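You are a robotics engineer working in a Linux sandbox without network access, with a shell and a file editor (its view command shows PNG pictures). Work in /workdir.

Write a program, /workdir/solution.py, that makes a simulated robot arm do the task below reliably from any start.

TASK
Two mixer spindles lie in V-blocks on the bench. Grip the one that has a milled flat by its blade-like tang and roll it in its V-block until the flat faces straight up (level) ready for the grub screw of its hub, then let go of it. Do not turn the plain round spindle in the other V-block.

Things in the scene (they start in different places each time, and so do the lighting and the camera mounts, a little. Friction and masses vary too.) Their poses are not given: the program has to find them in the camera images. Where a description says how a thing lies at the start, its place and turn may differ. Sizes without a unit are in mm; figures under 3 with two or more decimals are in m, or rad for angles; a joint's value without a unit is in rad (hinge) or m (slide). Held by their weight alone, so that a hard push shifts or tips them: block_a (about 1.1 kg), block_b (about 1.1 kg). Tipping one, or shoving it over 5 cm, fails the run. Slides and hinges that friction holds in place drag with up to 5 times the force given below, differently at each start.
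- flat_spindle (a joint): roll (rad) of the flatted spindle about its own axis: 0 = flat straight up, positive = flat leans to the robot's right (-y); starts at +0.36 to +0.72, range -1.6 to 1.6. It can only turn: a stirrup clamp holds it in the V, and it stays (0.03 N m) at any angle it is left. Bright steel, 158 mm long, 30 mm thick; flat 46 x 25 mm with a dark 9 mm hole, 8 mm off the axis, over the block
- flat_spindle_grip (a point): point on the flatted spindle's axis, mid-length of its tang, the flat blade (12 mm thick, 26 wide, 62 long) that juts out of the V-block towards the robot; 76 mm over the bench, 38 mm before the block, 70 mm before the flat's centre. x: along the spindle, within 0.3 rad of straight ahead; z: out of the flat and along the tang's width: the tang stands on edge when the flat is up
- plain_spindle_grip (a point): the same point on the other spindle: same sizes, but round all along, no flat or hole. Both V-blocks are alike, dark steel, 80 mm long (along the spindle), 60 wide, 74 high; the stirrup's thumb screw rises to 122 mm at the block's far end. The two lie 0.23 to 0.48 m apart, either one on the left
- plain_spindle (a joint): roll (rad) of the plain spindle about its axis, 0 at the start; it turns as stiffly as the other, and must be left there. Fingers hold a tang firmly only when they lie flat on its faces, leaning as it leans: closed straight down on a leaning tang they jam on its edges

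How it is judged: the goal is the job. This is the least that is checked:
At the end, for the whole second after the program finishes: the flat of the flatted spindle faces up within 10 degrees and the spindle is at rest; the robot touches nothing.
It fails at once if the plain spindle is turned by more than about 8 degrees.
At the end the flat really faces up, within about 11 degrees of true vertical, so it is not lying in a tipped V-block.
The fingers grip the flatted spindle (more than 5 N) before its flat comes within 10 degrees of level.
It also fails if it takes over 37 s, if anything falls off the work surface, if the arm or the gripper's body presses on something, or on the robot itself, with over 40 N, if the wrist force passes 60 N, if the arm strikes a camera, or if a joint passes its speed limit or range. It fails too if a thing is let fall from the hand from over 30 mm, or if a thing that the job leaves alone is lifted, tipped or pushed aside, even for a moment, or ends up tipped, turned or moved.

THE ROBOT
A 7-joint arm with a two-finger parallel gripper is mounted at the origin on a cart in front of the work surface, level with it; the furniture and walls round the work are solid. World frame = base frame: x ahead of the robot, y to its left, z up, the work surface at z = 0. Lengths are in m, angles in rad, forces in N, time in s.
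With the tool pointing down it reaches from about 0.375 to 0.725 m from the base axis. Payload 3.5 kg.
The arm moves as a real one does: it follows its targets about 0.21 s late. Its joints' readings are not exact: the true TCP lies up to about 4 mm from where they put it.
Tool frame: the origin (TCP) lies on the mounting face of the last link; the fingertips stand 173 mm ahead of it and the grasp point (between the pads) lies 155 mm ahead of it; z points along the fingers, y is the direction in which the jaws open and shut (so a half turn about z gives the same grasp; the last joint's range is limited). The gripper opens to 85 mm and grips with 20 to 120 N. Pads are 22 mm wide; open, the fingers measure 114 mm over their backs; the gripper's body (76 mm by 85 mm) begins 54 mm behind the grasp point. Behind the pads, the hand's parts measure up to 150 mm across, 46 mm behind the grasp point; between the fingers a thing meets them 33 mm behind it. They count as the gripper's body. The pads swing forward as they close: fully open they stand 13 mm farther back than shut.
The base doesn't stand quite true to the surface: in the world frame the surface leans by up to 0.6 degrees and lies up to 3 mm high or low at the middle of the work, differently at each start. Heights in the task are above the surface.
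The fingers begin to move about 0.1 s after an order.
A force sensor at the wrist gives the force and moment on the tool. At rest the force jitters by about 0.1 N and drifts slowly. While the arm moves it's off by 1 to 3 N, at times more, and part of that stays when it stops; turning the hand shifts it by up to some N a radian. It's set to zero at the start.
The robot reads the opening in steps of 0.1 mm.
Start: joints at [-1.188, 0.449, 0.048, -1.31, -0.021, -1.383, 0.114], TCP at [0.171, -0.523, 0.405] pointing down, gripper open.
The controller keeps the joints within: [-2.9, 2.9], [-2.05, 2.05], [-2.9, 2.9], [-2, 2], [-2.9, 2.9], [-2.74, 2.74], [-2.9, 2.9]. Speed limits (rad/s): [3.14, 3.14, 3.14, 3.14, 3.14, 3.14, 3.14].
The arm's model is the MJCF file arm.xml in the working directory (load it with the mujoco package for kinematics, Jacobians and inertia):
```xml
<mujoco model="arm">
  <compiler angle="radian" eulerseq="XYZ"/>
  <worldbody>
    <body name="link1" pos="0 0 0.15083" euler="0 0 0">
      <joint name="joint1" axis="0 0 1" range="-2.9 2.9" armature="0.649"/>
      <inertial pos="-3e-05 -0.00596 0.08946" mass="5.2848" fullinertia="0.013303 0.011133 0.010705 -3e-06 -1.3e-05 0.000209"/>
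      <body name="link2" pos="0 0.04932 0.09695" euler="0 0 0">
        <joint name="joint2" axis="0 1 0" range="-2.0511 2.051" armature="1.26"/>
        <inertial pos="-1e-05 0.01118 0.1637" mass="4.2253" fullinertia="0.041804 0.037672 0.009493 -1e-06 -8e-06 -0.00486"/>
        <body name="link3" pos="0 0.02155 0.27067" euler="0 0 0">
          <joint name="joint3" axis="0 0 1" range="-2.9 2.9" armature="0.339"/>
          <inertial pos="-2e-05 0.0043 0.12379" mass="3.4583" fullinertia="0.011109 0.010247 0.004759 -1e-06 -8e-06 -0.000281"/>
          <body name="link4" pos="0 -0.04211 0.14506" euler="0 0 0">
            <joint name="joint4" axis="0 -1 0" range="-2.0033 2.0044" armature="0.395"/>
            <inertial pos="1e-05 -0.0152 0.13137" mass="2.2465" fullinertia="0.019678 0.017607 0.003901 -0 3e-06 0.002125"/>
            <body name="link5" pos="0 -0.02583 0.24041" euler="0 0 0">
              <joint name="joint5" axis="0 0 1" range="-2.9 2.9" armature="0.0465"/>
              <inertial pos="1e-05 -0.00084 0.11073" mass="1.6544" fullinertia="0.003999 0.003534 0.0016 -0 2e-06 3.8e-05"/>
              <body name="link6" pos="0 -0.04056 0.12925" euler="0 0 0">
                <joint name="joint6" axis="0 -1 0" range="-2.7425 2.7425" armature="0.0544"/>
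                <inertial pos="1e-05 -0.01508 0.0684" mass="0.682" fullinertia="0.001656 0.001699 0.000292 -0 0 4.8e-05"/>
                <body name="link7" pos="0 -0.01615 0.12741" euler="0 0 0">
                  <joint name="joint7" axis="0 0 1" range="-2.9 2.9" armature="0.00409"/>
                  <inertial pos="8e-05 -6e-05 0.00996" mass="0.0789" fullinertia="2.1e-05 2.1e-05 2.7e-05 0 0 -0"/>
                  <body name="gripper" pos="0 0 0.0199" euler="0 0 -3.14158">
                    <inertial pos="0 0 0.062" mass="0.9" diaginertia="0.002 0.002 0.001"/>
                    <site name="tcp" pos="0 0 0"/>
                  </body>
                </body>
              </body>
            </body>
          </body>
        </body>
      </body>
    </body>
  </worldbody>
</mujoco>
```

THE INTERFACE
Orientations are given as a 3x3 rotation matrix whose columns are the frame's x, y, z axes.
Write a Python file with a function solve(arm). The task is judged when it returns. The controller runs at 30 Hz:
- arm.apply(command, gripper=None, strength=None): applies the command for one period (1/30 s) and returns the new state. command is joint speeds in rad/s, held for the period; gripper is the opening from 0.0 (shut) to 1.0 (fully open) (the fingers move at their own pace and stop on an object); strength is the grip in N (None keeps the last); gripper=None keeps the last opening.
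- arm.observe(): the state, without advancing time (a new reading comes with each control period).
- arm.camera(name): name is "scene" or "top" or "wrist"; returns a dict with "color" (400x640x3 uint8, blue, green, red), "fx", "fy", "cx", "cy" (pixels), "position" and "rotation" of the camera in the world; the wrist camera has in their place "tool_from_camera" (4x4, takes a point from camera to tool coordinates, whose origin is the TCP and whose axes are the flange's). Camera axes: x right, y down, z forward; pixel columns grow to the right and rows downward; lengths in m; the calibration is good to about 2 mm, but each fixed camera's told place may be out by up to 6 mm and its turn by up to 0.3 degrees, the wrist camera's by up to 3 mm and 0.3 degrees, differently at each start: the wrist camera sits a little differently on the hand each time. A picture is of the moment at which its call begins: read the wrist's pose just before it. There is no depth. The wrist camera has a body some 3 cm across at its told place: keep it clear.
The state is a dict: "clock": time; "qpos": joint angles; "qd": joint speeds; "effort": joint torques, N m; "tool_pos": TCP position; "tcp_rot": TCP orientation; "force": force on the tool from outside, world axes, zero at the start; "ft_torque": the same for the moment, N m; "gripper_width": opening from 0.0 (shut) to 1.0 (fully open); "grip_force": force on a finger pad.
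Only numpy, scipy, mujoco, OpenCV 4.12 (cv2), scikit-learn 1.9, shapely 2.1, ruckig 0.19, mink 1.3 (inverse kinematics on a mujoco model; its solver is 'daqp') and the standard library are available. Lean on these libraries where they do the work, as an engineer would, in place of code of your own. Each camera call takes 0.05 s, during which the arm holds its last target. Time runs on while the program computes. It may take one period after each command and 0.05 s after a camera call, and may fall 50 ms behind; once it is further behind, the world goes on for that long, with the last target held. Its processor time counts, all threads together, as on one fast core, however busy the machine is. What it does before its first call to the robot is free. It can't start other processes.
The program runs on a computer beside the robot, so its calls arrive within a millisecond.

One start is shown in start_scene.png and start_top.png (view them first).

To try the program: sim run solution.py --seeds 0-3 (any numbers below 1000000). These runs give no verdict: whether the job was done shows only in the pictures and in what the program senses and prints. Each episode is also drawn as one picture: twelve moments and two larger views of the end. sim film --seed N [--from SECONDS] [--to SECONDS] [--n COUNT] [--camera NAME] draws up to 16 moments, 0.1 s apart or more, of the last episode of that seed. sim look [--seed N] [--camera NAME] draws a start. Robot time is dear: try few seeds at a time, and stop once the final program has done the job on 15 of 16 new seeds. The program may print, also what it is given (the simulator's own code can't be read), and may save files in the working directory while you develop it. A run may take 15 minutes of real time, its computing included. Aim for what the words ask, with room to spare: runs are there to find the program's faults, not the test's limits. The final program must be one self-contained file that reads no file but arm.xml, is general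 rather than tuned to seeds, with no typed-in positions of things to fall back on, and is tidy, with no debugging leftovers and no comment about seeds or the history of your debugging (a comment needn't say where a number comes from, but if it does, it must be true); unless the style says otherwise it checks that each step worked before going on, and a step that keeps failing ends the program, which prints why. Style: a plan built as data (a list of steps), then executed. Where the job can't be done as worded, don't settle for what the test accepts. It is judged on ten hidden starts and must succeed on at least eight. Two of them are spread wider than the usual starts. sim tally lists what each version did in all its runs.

View /workdir/start_scene.png

View /workdir/start_top.png

```bash
cd /workdir; ls -la; sim --help; sim run --help; sim look --help; sim film --help; nproc
```

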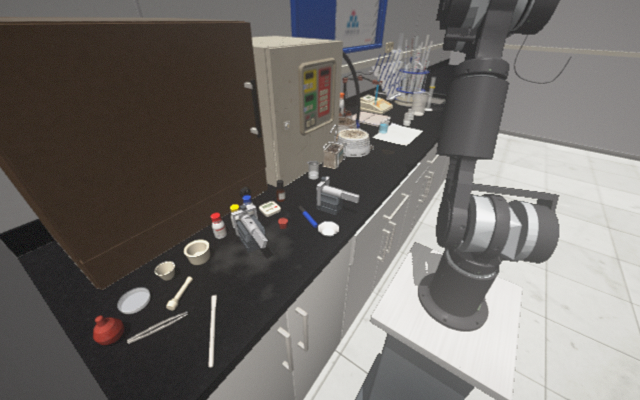

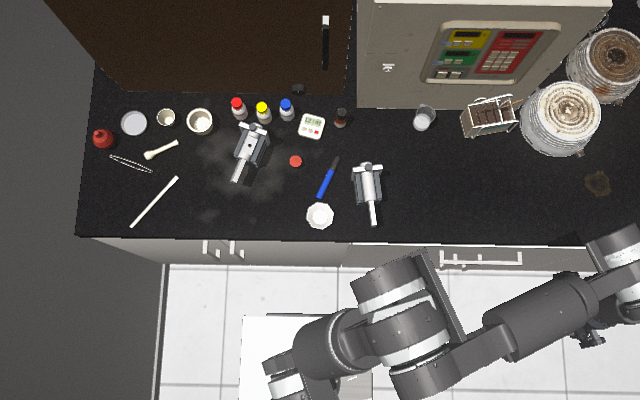

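```text
total 832
drwxr-xr-x  3 agent agent   4096 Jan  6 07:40 .
drwxr-xr-x 23 root  root    4096 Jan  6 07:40 ..
-rw-r--r--  1 agent agent   2417 Jan  1  1970 arm.xml
drwxr-xr-x  2 agent agent   4096 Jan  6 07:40 pics
-rw-r--r--  1 agent agent 391186 Jan  1  1970 start_scene.png
-rw-r--r--  1 agent agent 441574 Jan  1  1970 start_top.png
usage: sim [-h] {run,look,film,tally} ...

positional arguments:
  {run,look,film,tally}

options:
  -h, --help            show this help message and exit
usage: sim run [-h] [--seeds SEEDS] [--film] program

positional arguments:
  program

options:
  -h, --help     show this help message and exit
  --seeds SEEDS
  --film
usage: sim look [-h] [--seed SEED] [--camera CAMERA]

options:
  -h, --help       show this help message and exit
  --seed SEED
  --camera CAMERA
usage: sim film [-h] [--seed SEED] [--from START] [--to STOP] [--n N]
                [--camera CAMERA]

options:
  -h, --help       show this help message and exit
  --seed SEED
  --from START
  --to STOP
  --n N
  --camera CAMERA
4
```

```bash
cd /workdir; for s in 1 2 3 4 5 6; do sim look --seed $s --camera top; done; sim look --seed 1 --camera wrist; ls pics
cat > probe.py <<'E'
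import numpy as np, pickle
def solve(arm):
    s=arm.observe(); print(s)
    for n in ("top","scene","wrist"):
        c=arm.camera(n); print(n,{k:v for k,v in c.items() if k!='color'})
E
sim run probe.py --seeds 0; ls pics
```

```text
picture: /workdir/pics/look_1.png
picture: /workdir/pics/look_2.png
picture: /workdir/pics/look_3.png
picture: /workdir/pics/look_4.png
picture: /workdir/pics/look_5.png
picture: /workdir/pics/look_6.png
picture: /workdir/pics/look_7.png
look_1.png
look_2.png
look_3.png
look_4.png
look_5.png
look_6.png
look_7.png
seed 0: ran (1.45 s)
  peaks (forces smoothed over 0.04 s; joint_speed as a share of its limit): {'wrist_N': 0.07, 'joint_speed': 0.0}
  printed:
    {'clock': 0.0, 'qpos': array([-1.18560885,  0.44894081,  0.05050359, -1.31236442, -0.01754532,
           -1.38428874,  0.11442303]), 'qd': array([-0.0011978 , -0.00097523, -0.00122671, -0.00030443,  0.00052826,
            0.00153711,  0.00015076]), 'effort': array([ -0.2702071 , -40.0083512 ,  -2.04473511,  14.04234261,
            -1.28312058,  -0.09200178,   0.06358199]), 'tool_pos': array([ 0.17365632, -0.52125286,  0.40345209]), 'tcp_rot': array([[ 0.31417702, -0.94936031,  0.00279346],
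           [-0.94935612, -0.3141606 ,  0.00510672],
           [-0.00397052, -0.0042564 , -0.99998306]]), 'force': array([0., 0., 0.]), 'ft_torque': array([-0.00198619, -0.00128474, -0.00298755]), 'grip_force': 0.0, 'gripper_width': 0.9998477751756438}
    top {'fx': 550.8891118526876, 'fy': 550.8891118526876, 'cx': 321.3135765407816, 'cy': 192.30691403023584, 'position': array([ 0.16452629, -0.0190246 ,  1.39882541]), 'rotation': array([[-0.00413608, -0.97635156,  0.2161493 ],
           [-0.99998157,  0.00499906,  0.00344594],
           [-0.00444499, -0.21613106, -0.97635424]])}
    scene {'fx': 265.408964324082, 'fy': 265.408964324082, 'cx': 322.05777742688764, 'cy': 198.24990881530775, 'position': array([0.03494212, 0.51687498, 0.59763901]), 'rotation': array([[-0.83699464, -0.30176747,  0.4564826 ],
           [-0.54668254,  0.49778273, -0.67331312],
           [-0.02404516, -0.81311054, -0.58161249]])}
    wrist {'fx': 279.78140462399716, 'fy': 279.78140462399716, 'cx': 318.04428378986916, 'cy': 199.67981143284803, 'tool_from_camera': array([[ 9.76989996e-04, -9.53767773e-01, -3.00542978e-01,
             7.72101201e-02],
           [ 9.99999461e-01,  1.03749373e-03, -4.17198695e-05,
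            -4.79156892e-03],
           [ 3.51602522e-04, -3.00542775e-01,  9.53768272e-01,
             3.13258313e-02],
           [ 0.00000000e+00,  0.00000000e+00,  0.00000000e+00,
             1.00000000e+00]])}
1 run
look_1.png
look_2.png
look_3.png
look_4.png
look_5.png
look_6.png
look_7.png
```

```bash
cd /workdir; python3 -c "
import cv2,numpy as np
im=[cv2.imread(f'pics/look_{i}.png') for i in range(1,7)]
print(im[0].shape)
cv2.imwrite('m.png',np.vstack([np.hstack(im[i:i+2]) for i in (0,2,4)]))
a=cv2.imread('start_top.png');cv2.imwrite('z.png',cv2.resize(a[90:250,200:420],None,fx=5,fy=5,interpolation=cv2.INTER_CUBIC))"
```

View /workdir/m.png

View /workdir/z.png

View /workdir/pics/look_7.png

```text
(400, 640, 3)
```

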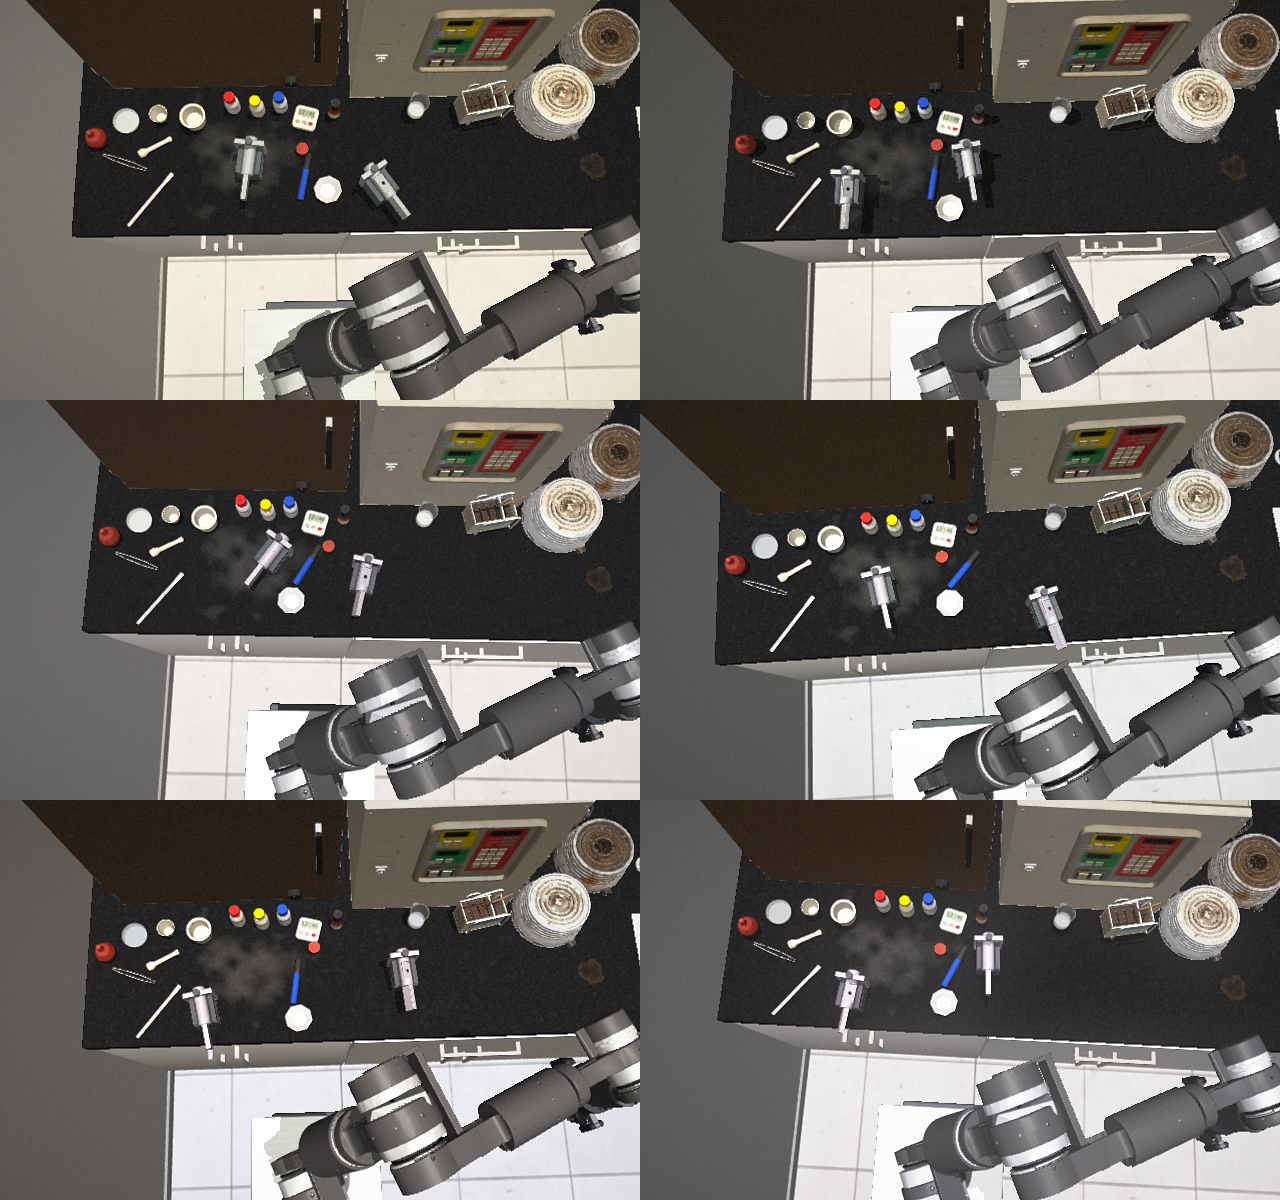

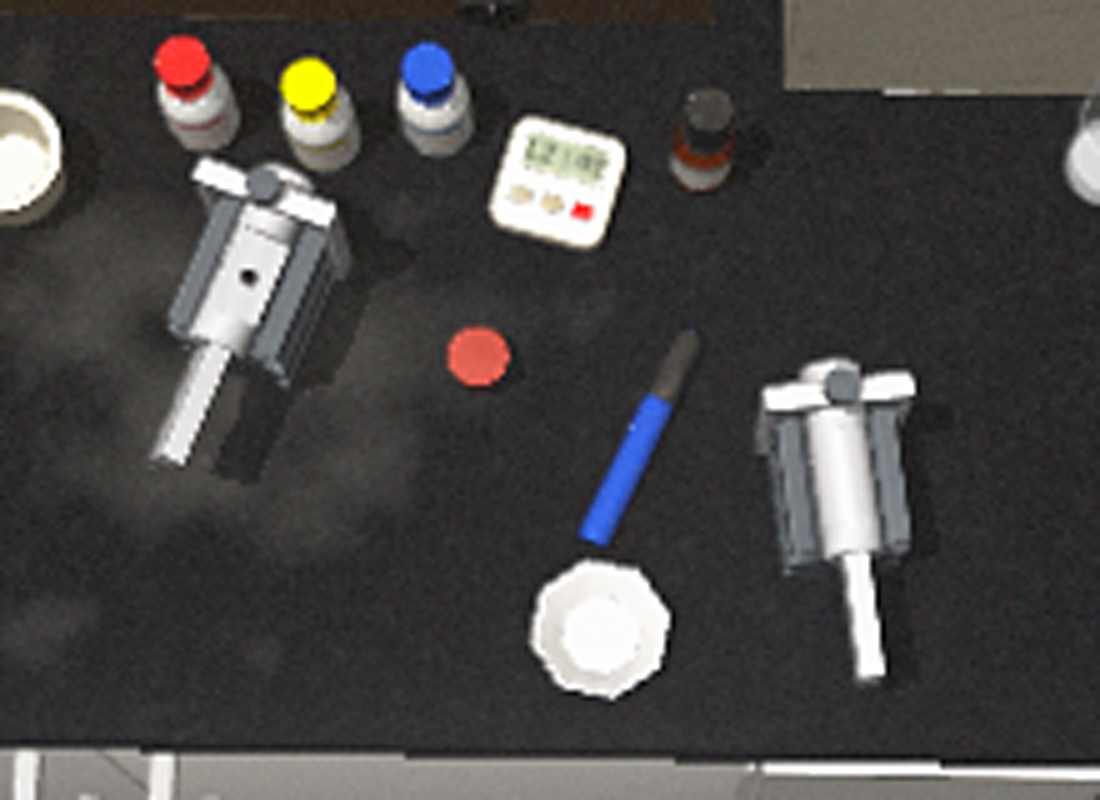

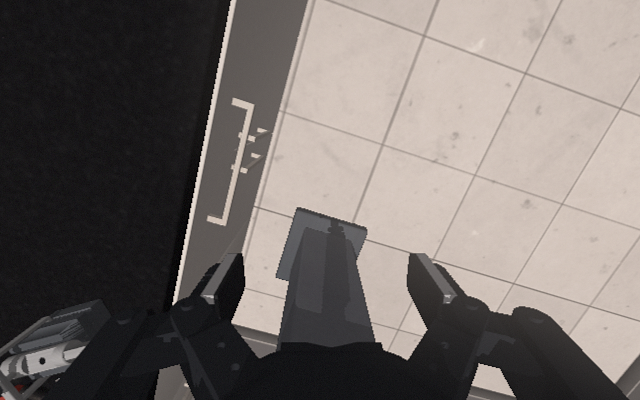

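```bash
cd /workdir; mkdir -p tops; for s in $(seq 1 6); do cp pics/look_$s.png tops/$s.png; done; cp start_top.png tops/0.png
for s in $(seq 7 29); do p=$(sim look --seed $s --camera top | awk '{print $2}'); cp $p tops/$s.png; done
cat > det.py <<'E'
import numpy as np, cv2, time
AXIS_Z=0.076
def project(cam, pts):
    p=(pts-cam['position'])@cam['rotation']
    return np.stack([cam['fx']*p[...,0]/p[...,2]+cam['cx'],cam['fy']*p[...,1]/p[...,2]+cam['cy']],-1)
def template(yaw, cell, n=44):
    g=np.arange(-n,n+1)*cell
    X,Y=np.meshgrid(g,g,indexing='ij')
    u=X*np.cos(yaw)+Y*np.sin(yaw)+0.045; v=np.abs(-X*np.sin(yaw)+Y*np.cos(yaw))
    t=np.zeros(X.shape,np.float32)
    t[(u>0.038)&(u<0.118)&(v<0.032)]=0.4
    t[(u>0.031)&(u<0.127)&(v<0.014)]=1
    t[(np.abs(u)<=0.031)&(v<0.008)]=1
    t[(u>0.108)&(u<0.120)&(v<0.036)]=0.9
    m=((u>-0.04)&(u<0.04)&(v<0.028))|((u>0.02)&(u<0.125)&(v<0.044))
    return cv2.GaussianBlur(t,(0,0),0.8), m.astype(np.float32)
def detect(cam):
    cell=0.0025
    xs=np.arange(0.25,0.85,cell); ys=np.arange(-0.55,0.55,cell)
    X,Y=np.meshgrid(xs,ys,indexing='ij')
    uv=project(cam,np.stack([X,Y,np.full_like(X,0.085)],-1)).astype(np.float32)
    plan=cv2.remap(cam['color'].min(2).astype(np.float32),uv[...,0],uv[...,1],cv2.INTER_LINEAR)
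    yaws=np.arange(-1.0,1.01,0.08)
    S=[]
    for y in yaws:
        t,m=template(y,cell); S.append(np.nan_to_num(cv2.matchTemplate(plan,t,cv2.TM_CCOEFF_NORMED,mask=m),posinf=0,neginf=0))
    S=np.array(S); out=[]
    for k in range(3):
        a,i,j=np.unravel_index(S.argmax(),S.shape)
        y=yaws[a]; out.append((xs[i+44]-0.045*np.cos(y),ys[j+44]-0.045*np.sin(y),y,S[a,i,j]))
        S[:,max(i-40,0):i+40,max(j-40,0):j+40]=0
    return out,plan
if __name__=='__main__':
    cam={'fx': 550.889, 'fy': 550.889, 'cx': 321.3, 'cy': 192.3, 'position': np.array([ 0.16452629, -0.0190246 ,  1.39882541]), 'rotation': np.array([[-0.00413608, -0.97635156,  0.2161493 ],[-0.99998157,  0.00499906,  0.00344594],[-0.00444499, -0.21613106, -0.97635424]])}
    ims=[]
    for s in range(30):
        cam['color']=cv2.imread(f'tops/{s}.png'); t=time.process_time(); o,p=detect(cam)
        print(s,np.round(o,2).tolist(),round(time.process_time()-t,2))
        im=cam['color'].copy()
        for x,y,a,_ in o[:2]:
            uv=project(cam,np.array([[x,y,.085],[x+.07*np.cos(a),y+.07*np.sin(a),.085]])).astype(int)
            cv2.circle(im,tuple(uv[0]),2,(0,0,255),-1);cv2.circle(im,tuple(uv[1]),6,(0,255,0),1)
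        ims.append(im[90:270,160:460])
    cv2.imwrite('m.png',np.vstack([np.hstack(ims[i:i+5]) for i in range(0,30,5)]))
E
python3 det.py
```

View /workdir/m.png

```text
0 [[0.4, -0.14, 0.12, 0.9], [0.51, 0.19, -0.36, 0.87], [0.4, 0.15, -0.44, 0.59]] 0.29
1 [[0.47, 0.18, -0.12, 0.87], [0.42, -0.21, 0.6, 0.85], [0.62, -0.25, -0.12, 0.58]] 0.27
2 [[0.47, -0.04, 0.2, 0.87], [0.4, 0.27, -0.04, 0.83], [0.61, -0.23, -0.52, 0.59]] 0.26
3 [[0.43, -0.11, -0.2, 0.89], [0.5, 0.15, -0.6, 0.86], [0.6, -0.25, -0.52, 0.59]] 0.27
4 [[0.4, 0.17, 0.28, 0.87], [0.35, -0.25, 0.36, 0.73], [0.59, -0.24, -0.12, 0.58]] 0.26
5 [[0.44, -0.23, 0.12, 0.82], [0.35, 0.26, 0.2, 0.81], [0.51, 0.31, -1.0, 0.56]] 0.26
6 [[0.48, -0.08, -0.04, 0.9], [0.39, 0.27, -0.12, 0.79], [0.6, -0.24, -0.52, 0.58]] 0.27
7 [[0.39, 0.3, 0.12, 0.88], [0.47, -0.13, -0.6, 0.85], [0.61, -0.23, -0.12, 0.57]] 0.28
8 [[0.4, -0.19, -0.28, 0.91], [0.39, 0.26, 0.28, 0.87], [0.6, -0.23, -0.12, 0.58]] 0.24
9 [[0.46, 0.15, 0.2, 0.87], [0.52, -0.19, -0.36, 0.83], [0.42, 0.4, -0.76, 0.55]] 0.25
10 [[0.42, -0.18, 0.2, 0.89], [0.38, 0.26, -0.04, 0.86], [0.62, -0.21, -0.12, 0.59]] 0.26
11 [[0.42, -0.13, -0.68, 0.9], [0.39, 0.24, -0.44, 0.85], [0.57, -0.25, -0.52, 0.58]] 0.27
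12 [[0.52, 0.22, -0.76, 0.86], [0.48, -0.1, 0.36, 0.83], [0.59, -0.23, -0.52, 0.57]] 0.27
13 [[0.37, 0.3, -0.2, 0.82], [0.46, -0.07, 0.36, 0.82], [0.63, -0.25, -0.52, 0.58]] 0.27
14 [[0.47, 0.13, 0.04, 0.85], [0.36, -0.21, -0.2, 0.83], [0.58, -0.26, -0.12, 0.59]] 0.26
15 [[0.39, -0.22, -0.52, 0.91], [0.49, 0.18, -0.2, 0.84], [0.58, -0.27, -0.2, 0.57]] 0.27
16 [[0.44, 0.08, -0.04, 0.87], [0.47, -0.33, -0.04, 0.78], [0.59, -0.26, -0.2, 0.57]] 0.26
17 [[0.54, -0.2, -0.12, 0.85], [0.49, 0.13, 0.28, 0.84], [0.53, 0.31, -1.0, 0.56]] 0.24
18 [[0.44, -0.14, -0.2, 0.88], [0.35, 0.31, -0.04, 0.71], [0.58, -0.26, -0.52, 0.59]] 0.26
19 [[0.45, 0.14, -0.04, 0.87], [0.46, -0.12, -0.2, 0.85], [0.59, -0.23, -0.52, 0.57]] 0.26
20 [[0.44, 0.2, 0.12, 0.86], [0.52, -0.18, 0.2, 0.83], [0.62, -0.22, -0.04, 0.6]] 0.26
21 [[0.42, -0.12, -0.68, 0.87], [0.44, 0.26, -0.2, 0.85], [0.57, -0.24, -0.12, 0.56]] 0.26
22 [[0.48, 0.1, 0.36, 0.89], [0.44, -0.05, 0.28, 0.86], [0.57, -0.24, -0.52, 0.58]] 0.27
23 [[0.46, -0.04, -0.28, 0.88], [0.39, 0.25, 0.12, 0.82], [0.62, -0.2, -0.52, 0.6]] 0.27
24 [[0.44, 0.27, 0.04, 0.87], [0.5, -0.19, 0.2, 0.8], [0.61, -0.27, -0.2, 0.56]] 0.27
25 [[0.45, -0.18, 0.36, 0.87], [0.49, 0.17, -0.04, 0.84], [0.48, 0.3, -0.52, 0.61]] 0.27
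26 [[0.46, -0.14, -0.68, 0.89], [0.49, 0.18, 0.44, 0.86], [0.58, -0.26, -0.12, 0.57]] 0.26
27 [[0.49, 0.1, -0.04, 0.88], [0.45, -0.0, -0.28, 0.85], [0.61, -0.23, -0.12, 0.58]] 0.26
28 [[0.48, -0.29, 0.36, 0.87], [0.37, 0.25, -0.44, 0.85], [0.62, -0.21, -0.52, 0.56]] 0.28
29 [[0.37, 0.2, -0.28, 0.89], [0.47, -0.12, 0.2, 0.89], [0.57, -0.26, -0.12, 0.59]] 0.26
```

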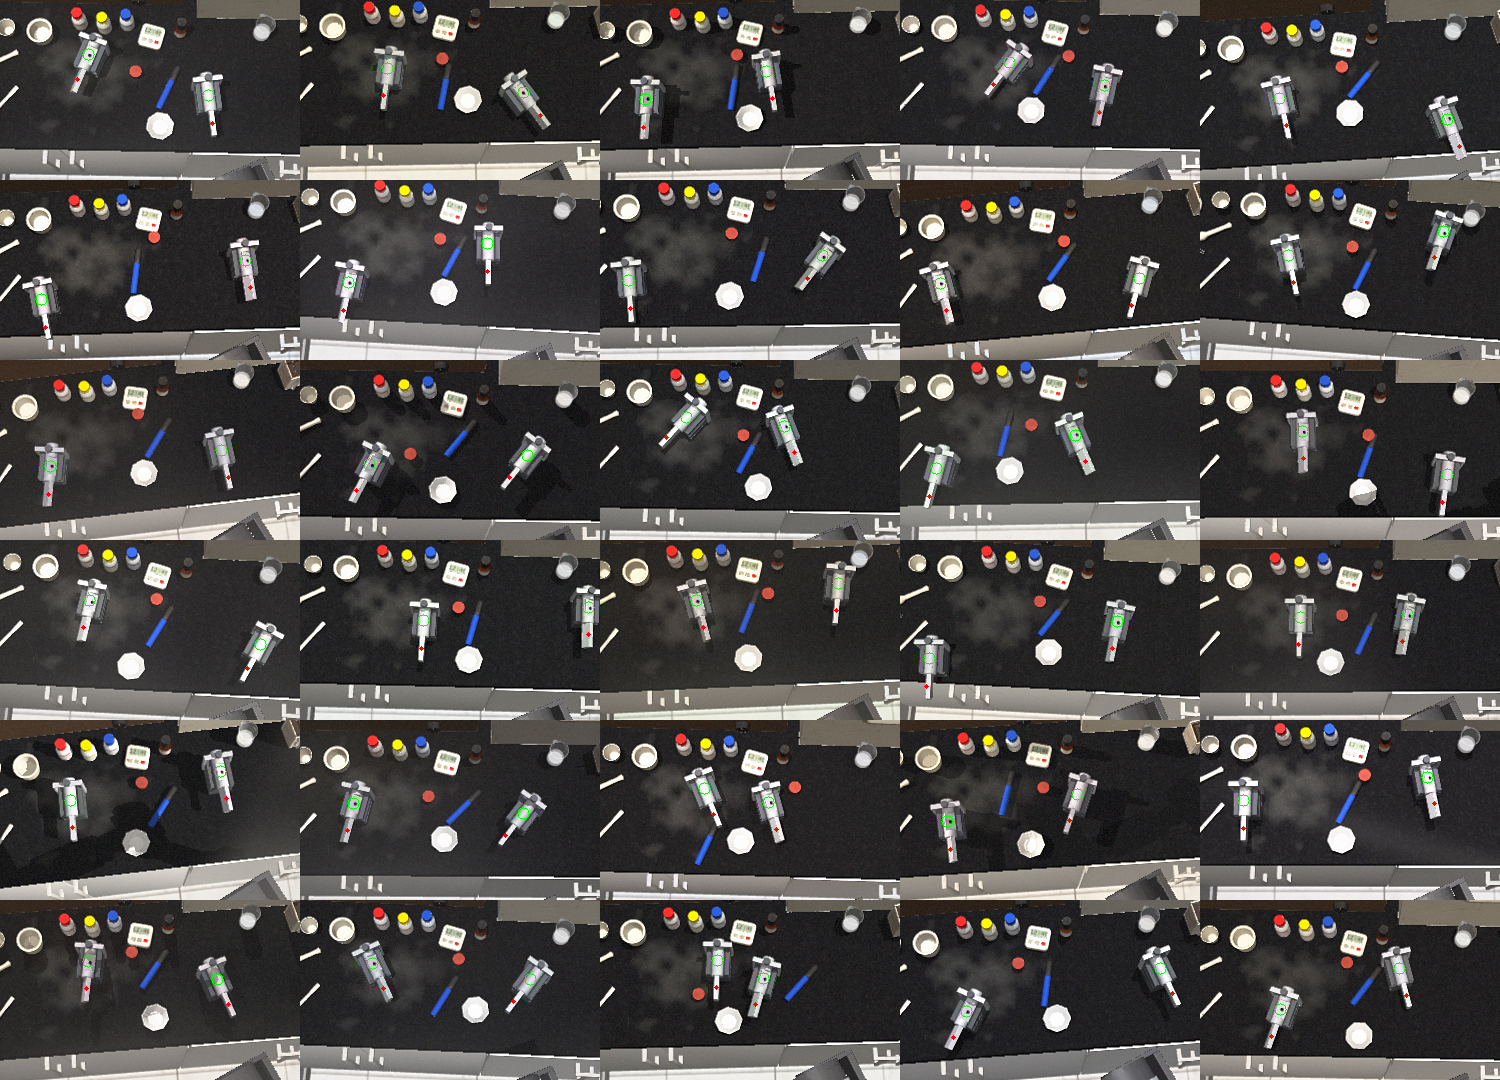

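```bash
cd /workdir; python3 det.py > det.txt; cat > reach.py <<'E'
import numpy as np, mujoco, re
from scipy.optimize import least_squares
from scipy.spatial.transform import Rotation as Rot
m=mujoco.MjModel.from_xml_path('arm.xml'); d=mujoco.MjData(m)
lim=np.array([2.9,2.05,2.9,2,2.9,2.74,2.9])-0.05
def fk(q):
    d.qpos[:]=q; mujoco.mj_kinematics(m,d); return d.site_xpos[0].copy(), d.site_xmat[0].reshape(3,3).copy()
def ik(p,R,q0):
    def f(q):
        a,b=fk(q); return np.r_[a-p,0.3*Rot.from_matrix(b@R.T).as_rotvec(),0.002*(q-q0)]
    r=least_squares(f,np.clip(q0,-lim+1e-3,lim-1e-3),bounds=(-lim,lim)); return r.x,np.linalg.norm(r.fun[:6])
flat=[1,1,1,0,1,0,1,0,1,1,1,1,1,1,0,1,1,0,0,1,1,1,1,1,0,0,0,1,0,0]
for l in open('det.txt'):
    s=int(l.split()[0]); o=eval(l[l.index('['):l.rindex(']')+1])
    for x,y,a,_ in o[:2]:
        res=[]
        for roll in (0,0.54,0.72):
          for p in np.arange(-0.3,1,0.1):
            R=Rot.from_euler('ZXY',[a,roll,p]).as_matrix()@np.diag([1,-1,-1.])
            q,e=ik(np.array([x,y,.076])-0.155*R[:,2],R,np.array([np.arctan2(y,x),.3,0,-1.7,0,-1.1,0]))
            if e<5e-4: break
          res.append(round(p,1))
        print(s,x,y,a,np.array(res),q.round(2))
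E
python3 reach.py
```

```text
0 0.4 -0.14 0.12 [-0.3 -0.3 -0.3] [-0.91  0.58  0.27 -1.8   0.63 -1.15 -1.04]
0 0.51 0.19 -0.36 [-0.3 -0.3 -0.3] [ 0.54  0.61 -0.54 -1.95  1.71 -0.7  -0.81]
1 0.47 0.18 -0.12 [-0.3 -0.3 -0.3] [ 0.49  0.64 -0.61 -1.95  1.58 -0.94 -0.95]
1 0.42 -0.21 0.6 [-0.3 -0.3 -0.3] [-0.95  0.81  0.47 -1.39  0.23 -1.52 -1.08]
2 0.47 -0.04 0.2 [-0.3 -0.3 -0.3] [-0.65  0.6   0.28 -1.76  0.7  -1.07 -0.93]
2 0.4 0.27 -0.04 [-0.3 -0.2 -0.1] [ 0.56  0.55 -0.4  -1.95  1.34 -0.88 -0.71]
3 0.43 -0.11 -0.2 [-0.3 -0.3 -0.3] [-0.79  0.5   0.16 -1.95  0.9  -0.95 -0.98]
3 0.5 0.15 -0.6 [-0.3 -0.3 -0.1] [ 0.41  0.57 -0.49 -1.95  1.53 -0.72 -0.57]
4 0.4 0.17 0.28 [-0.3 -0.3 -0.3] [ 0.31  0.6  -0.46 -1.95  1.27 -1.1  -1.14]
4 0.35 -0.25 0.36 [-0.3 -0.3 -0.3] [-1.14  0.72  0.42 -1.56  0.31 -1.42 -1.12]
5 0.44 -0.23 0.12 [-0.3 -0.3 -0.3] [-1.04  0.73  0.39 -1.52  0.47 -1.28 -0.92]
5 0.35 0.26 0.2 [-0.3 -0.1 -0.1] [ 0.62  0.59 -0.51 -1.95  1.27 -1.07 -0.87]
6 0.48 -0.08 -0.04 [-0.3 -0.3 -0.3] [-0.72  0.57  0.25 -1.81  0.8  -0.98 -0.89]
6 0.39 0.27 -0.12 [-0.3 -0.1 -0.1] [ 0.94  0.81 -0.93 -1.95  1.65 -1.17 -0.76]
7 0.39 0.3 0.12 [-0.3 -0.3 -0.2] [ 0.65  0.57 -0.43 -1.95  1.4  -0.87 -0.82]
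7 0.47 -0.13 -0.6 [-0.3 -0.3 -0.3] [-0.38  0.56 -0.34 -1.95  1.36 -0.9  -0.98]
8 0.4 -0.19 -0.28 [-0.3 -0.3 -0.3] [-1.    0.53  0.2  -1.9   0.82 -1.01 -0.98]
8 0.39 0.26 0.28 [-0.3 -0.3 -0.3] [ 0.63  0.64 -0.58 -1.95  1.45 -1.05 -1.06]
9 0.46 0.15 0.2 [-0.3 -0.3 -0.3] [-0.2   0.5   0.16 -1.94  1.   -0.84 -0.89]
9 0.52 -0.19 -0.36 [-0.3 -0.3 -0.3] [-0.89  0.62  0.3  -1.71  0.8  -0.88 -0.72]
10 0.42 -0.18 0.2 [-0.3 -0.3 -0.3] [-0.97  0.67  0.35 -1.64  0.5  -1.25 -0.99]
10 0.38 0.26 -0.04 [-0.3 -0.1 -0.1] [ 0.85  0.75 -0.85 -1.95  1.56 -1.17 -0.82]
11 0.42 -0.13 -0.68 [-0.3 -0.2 -0.2] [-0.12  0.75 -0.82 -1.95  1.49 -1.23 -1.03]
11 0.39 0.24 -0.44 [-0.3  0.   0.2] [ 0.56  0.61 -0.53 -1.95  1.36 -1.03 -0.49]
12 0.52 0.22 -0.76 [-0.3 -0.3 -0.3] [ 1.01  0.74 -0.84 -1.95  2.04 -0.45 -0.48]
12 0.48 -0.1 0.36 [-0.3 -0.3 -0.3] [-0.77  0.71  0.38 -1.56  0.5  -1.25 -0.92]
13 0.37 0.3 -0.2 [-0.3 -0.1  0. ] [ 0.99  0.76 -0.87 -1.95  1.62 -1.11 -0.63]
13 0.46 -0.07 0.36 [-0.3 -0.3 -0.3] [-0.72  0.65  0.34 -1.66  0.55 -1.2  -0.96]
14 0.47 0.13 0.04 [-0.3 -0.3 -0.3] [-0.08  0.51 -0.04 -1.95  1.16 -0.84 -0.93]
14 0.36 -0.21 -0.2 [-0.3 -0.3 -0.3] [-1.1   0.54  0.22 -1.88  0.72 -1.09 -1.05]
15 0.39 -0.22 -0.52 [-0.3 -0.3 -0.3] [-0.99  0.5   0.07 -1.95  0.98 -0.94 -1.  ]
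15 0.49 0.18 -0.2 [-0.3 -0.3 -0.3] [ 0.42  0.59 -0.48 -1.95  1.57 -0.8  -0.89]
16 0.44 0.08 -0.04 [-0.3 -0.3 -0.3] [ 0.22  0.66 -0.61 -1.95  1.41 -1.13 -1.13]
16 0.47 -0.33 -0.04 [-0.3 -0.3 -0.3] [-1.14  0.85  0.46 -1.28  0.4  -1.34 -0.77]
17 0.54 -0.2 -0.12 [-0.3 -0.3 -0.3] [-0.9   0.73  0.38 -1.5   0.6  -1.07 -0.7 ]
17 0.49 0.13 0.28 [-0.3 -0.3 -0.3] [-0.28  0.57  0.24 -1.81  0.85 -0.91 -0.83]
18 0.44 -0.14 -0.2 [-0.3 -0.3 -0.3] [-0.86  0.54  0.21 -1.88  0.84 -0.97 -0.94]
18 0.35 0.31 -0.04 [-0.3 -0.1  0. ] [ 0.81  0.61 -0.58 -1.95  1.4  -0.99 -0.65]
19 0.45 0.14 -0.04 [-0.3 -0.3 -0.3] [ 0.41  0.68 -0.67 -1.95  1.51 -1.08 -1.05]
19 0.46 -0.12 -0.2 [-0.3 -0.3 -0.3] [-0.8   0.54  0.21 -1.87  0.87 -0.94 -0.91]
20 0.44 0.2 0.12 [-0.3 -0.3 -0.3] [ 0.3   0.56 -0.33 -1.95  1.34 -0.91 -0.99]
20 0.52 -0.18 0.2 [-0.3 -0.3 -0.3] [-0.88  0.8   0.43 -1.39  0.45 -1.28 -0.81]
21 0.42 -0.12 -0.68 [-0.3 -0.2 -0.1] [-0.39  0.55 -0.38 -1.95  1.19 -1.02 -0.85]
21 0.44 0.26 -0.2 [-0.3 -0.3 -0.2] [ 0.82  0.69 -0.76 -1.95  1.67 -0.92 -0.75]
22 0.48 0.1 0.36 [-0.3 -0.3 -0.3] [-0.35  0.59  0.26 -1.78  0.77 -1.   -0.88]
22 0.44 -0.05 0.28 [-0.3 -0.3 -0.3] [-0.69  0.59  0.28 -1.78  0.65 -1.13 -1.  ]
23 0.46 -0.04 -0.28 [-0.3 -0.3 -0.3] [-0.28  0.55 -0.29 -1.95  1.24 -0.97 -1.04]
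23 0.39 0.25 0.12 [-0.3 -0.2 -0.2] [ 0.67  0.65 -0.64 -1.95  1.45 -1.06 -0.93]
24 0.44 0.27 0.04 [-0.3 -0.3 -0.3] [ 0.58  0.58 -0.45 -1.95  1.53 -0.82 -0.91]
24 0.5 -0.19 0.2 [-0.3 -0.3 -0.3] [-0.91  0.78  0.42 -1.42  0.45 -1.29 -0.84]
25 0.45 -0.18 0.36 [-0.3 -0.3 -0.3] [-0.92  0.75  0.42 -1.49  0.4  -1.35 -0.97]
25 0.49 0.17 -0.04 [-0.3 -0.3 -0.3] [ 0.    0.5  -0.01 -1.95  1.24 -0.72 -0.85]
26 0.46 -0.14 -0.68 [-0.3 -0.3 -0.3] [-0.18  0.67 -0.66 -1.95  1.54 -1.05 -1.02]
26 0.49 0.18 0.44 [-0.3 -0.3 -0.3] [-0.2   0.61  0.28 -1.74  0.78 -0.95 -0.8 ]
27 0.49 0.1 -0.04 [-0.3 -0.3 -0.3] [-0.24  0.5   0.1  -1.95  1.11 -0.77 -0.87]
27 0.45 -0.0 -0.28 [-0.3 -0.3 -0.3] [ 0.19  0.78 -0.84 -1.95  1.56 -1.26 -1.13]
28 0.48 -0.29 0.36 [-0.3 -0.3 -0.3] [-1.02  0.95  0.52 -1.11  0.23 -1.58 -0.9 ]
28 0.37 0.25 -0.44 [-0.3  0.1  0.2] [ 0.87  0.85 -0.97 -1.95  1.61 -1.33 -0.56]
29 0.37 0.2 -0.28 [-0.3  0.1  0.1] [ 0.75  0.86 -0.97 -1.95  1.53 -1.38 -0.76]
29 0.47 -0.12 0.2 [-0.3 -0.3 -0.3] [-0.82  0.67  0.34 -1.64  0.57 -1.17 -0.92]
```

```bash
cd /workdir; mkdir -p data; cat > probe.py <<'E'
import numpy as np, cv2, mujoco, mink, pickle, time
from scipy.spatial.transform import Rotation as Rot
E
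sed -n '2,/^if __name__/p' det.py | head -n -1 >> probe.py
cat >> probe.py <<'E'
m=mujoco.MjModel.from_xml_path('arm.xml'); m.jnt_range[:]+=[0.06,-0.06]
conf=mink.Configuration(m); task=mink.FrameTask('tcp','site',1.0,0.3,lm_damping=0.1); lims=[mink.ConfigurationLimit(m)]
def ik(p,R,q0):
    conf.update(q0); task.set_target(mink.SE3.from_rotation_and_translation(mink.SO3.from_matrix(R),p))
    for i in range(60):
        conf.integrate_inplace(mink.solve_ik(conf,[task],1.0,'daqp',damping=1e-4,limits=lims),1.0)
        if np.linalg.norm(task.compute_error(conf))<1e-5: break
    return conf.q.copy()
def solve(arm):
    top=arm.camera('top'); o,_=detect(top); print(o)
    q=arm.observe()['qpos'].copy(); log=[]; views=[]
    def go(q1,T,g=None):
        nonlocal q
        n=int(T*30); q0=q.copy()
        for i in range(1,n+16):
            s=min(i/n,1); s=s**3*(10-15*s+6*s*s); qn=q0+(q1-q0)*s
            st=arm.apply((qn-q)*30,g); q=qn; log.append((q,st))
        print(np.round(st['qpos']-q,4),st['force'].round(2))
    def pose(x,y,a,roll,h):
        R=Rot.from_euler('ZXY',[a,roll,0]).as_matrix()@np.diag([1,-1,-1.])
        return np.array([x,y,.076])-(0.155+h)*R[:,2],R
    for x,y,a,_ in sorted(o[:2],key=lambda c:c[1]):
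        nom=np.array([np.arctan2(y,x),.3,0,-1.7,0,-1.1,0])
        go(ik(*pose(x,y,a,0,0.14),nom),2,0.55)
        for roll,h in ((-0.3,.08),(0,.07),(0.55,.08)):
            t=time.process_time(); q1=ik(*pose(x,y,a,roll,h),q); print('ik',time.process_time()-t)
            go(q1,1.3)
            st=arm.observe(); views.append((st,arm.camera('wrist'),(x,y,a)))
        go(ik(*pose(x,y,a,0,0.14),nom),1.3)
    go(q,0.6,0.0); views.append((arm.observe(),arm.camera('wrist'),None))
    pickle.dump((top,views,log),open(f'data/p_{o[0][0]:.3f}_{o[0][1]:.3f}.pkl','wb'))
E
sim run probe.py --seeds 4-5; ls data pics
```

```text
seed 4: ran (22.42 s, 0.23 s of it while the program computed)
  peaks (forces smoothed over 0.04 s; joint_speed as a share of its limit): {'wrist_N': 1.31, 'joint_speed': 0.52}
  printed:
    [(np.float64(0.4133970039971443), np.float64(0.14855988011420715), np.float64(0.1999999999999993), np.float32(0.88849515)), (np.float64(0.3342525052760154), np.float64(-0.2599360041853916), np.float64(0.27999999999999936), np.float32(0.74448717)), (np.float64(0.5733970039971445), np.float64(-0.26605988011422815), np.float64(-0.2000000000000004), np.float32(0.57902354))]
    [ 0.0017 -0.0023 -0.0026  0.0026 -0.0037 -0.0005 -0.0008] [ 3.33 -0.2   0.04]
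    ik 0.0
    [ 0.0014 -0.0029 -0.0016  0.0025 -0.004  -0.0005 -0.0007] [3.32 0.02 0.72]
    ik 0.0
    [ 0.0024 -0.0022 -0.0027  0.0022 -0.0037 -0.0001 -0.0007] [ 3.36 -0.72 -0.08]
    ik 0.0
    [ 0.0026 -0.0028 -0.0026  0.0023 -0.0037  0.0005 -0.0007] [ 4.05 -0.2  -1.55]
    [ 0.002  -0.0017 -0.0028  0.0029 -0.0034 -0.0007 -0.0006] [ 3.53 -0.48 -0.03]
    [ 0.0016 -0.0025 -0.0023  0.0023 -0.0038 -0.0034 -0.0008] [ 3.3  -0.35  0.22]
    ik 0.0
    [ 0.0018 -0.0025 -0.0026  0.0026 -0.0036  0.0004 -0.0008] [ 3.24 -0.21  1.01]
    ik 0.0
    [ 0.0022 -0.0023 -0.0024  0.0025 -0.0038 -0.0019 -0.0008] [ 2.89 -0.57 -0.29]
    ik 0.00222906299999992
    [ 0.0033 -0.0027 -0.0009  0.0021 -0.0046  0.0005 -0.0005] [ 3.8  -0.94 -1.2 ]
    [ 0.0016 -0.002  -0.0023  0.0024 -0.0027 -0.0008 -0.0006] [ 2.98 -0.27  0.21]
    [ 0.002  -0.0024 -0.0025  0.0024 -0.0037 -0.0009 -0.0006] [ 3.05 -0.29 -0.1 ]
seed 5: ran (22.39 s, 0.19 s of it while the program computed)
  peaks (forces smoothed over 0.04 s; joint_speed as a share of its limit): {'wrist_N': 1.77, 'joint_speed': 0.41}
  printed:
    [(np.float64(0.34589700399714424), np.float64(0.25355988011420494), np.float64(0.1999999999999993), np.float32(0.82612914)), (np.float64(0.4253236113865762), np.float64(-0.25038704932800787), np.float64(0.11999999999999944), np.float32(0.8013656)), (np.float64(0.5106863962359339), np.float64(0.29286619431633815), np.float64(-1.0), np.float32(0.55793965))]
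    [-0.0024  0.     -0.0026  0.0001 -0.0037  0.0025 -0.0009] [-1.21 -2.32  0.37]
    ik 0.0015543719999999706
    [-0.0023 -0.     -0.0024  0.0002 -0.0036  0.002  -0.0007] [-1.11 -1.01 -0.06]
    ik 0.0
    [ 0.0012 -0.0002 -0.0023 -0.0002 -0.0037  0.0025 -0.0009] [-1.26 -2.11  0.02]
    ik 0.0
    [ 0.0019 -0.0003 -0.0027 -0.0002 -0.0043  0.003  -0.0007] [-1.24 -4.23 -0.87]
    [-0.0024  0.0004 -0.0023  0.0002 -0.0031  0.0019 -0.0007] [-0.84 -1.96 -0.15]
    [-0.0024  0.     -0.0025  0.     -0.0038  0.0029 -0.0009] [-1.02 -2.58 -0.08]
    ik 0.0
    [-0.0022 -0.0002 -0.0026 -0.0001 -0.0036  0.0024 -0.0009] [-1.32 -1.49 -0.21]
    ik 0.002783044000000068
    [ 0.0003  0.0001 -0.0024  0.0001 -0.0037  0.0023 -0.0009] [-0.88 -2.5  -0.35]
    ik 0.002641404000000014
    [ 0.0009 -0.0004 -0.0024  0.0001 -0.0047  0.0027 -0.0005] [-0.23 -4.88 -0.67]
    [-0.0025  0.0004 -0.0029 -0.0004 -0.0024  0.0024 -0.0007] [-0.83 -2.68  0.03]
    [-0.002  -0.     -0.0025  0.     -0.0036  0.0024 -0.0006] [-1.1  -2.69  0.16]
seed 4 drawn, picture: /workdir/pics/film_3_4.png
seed 5 drawn, picture: /workdir/pics/film_3_5.png
2 run
data:
p_0.346_0.254.pkl
p_0.413_0.149.pkl

pics:
film_3_4.png
film_3_5.png
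look_1.png
look_10.png
look_11.png
look_12.png
look_13.png
look_14.png
look_15.png
look_16.png
look_17.png
look_18.png
look_19.png
look_2.png
look_20.png
look_21.png
look_22.png
look_23.png
look_24.png
look_25.png
look_26.png
look_27.png
look_28.png
look_29.png
look_3.png
look_30.png
look_4.png
look_5.png
look_6.png
look_7.png
look_8.png
look_9.png
```

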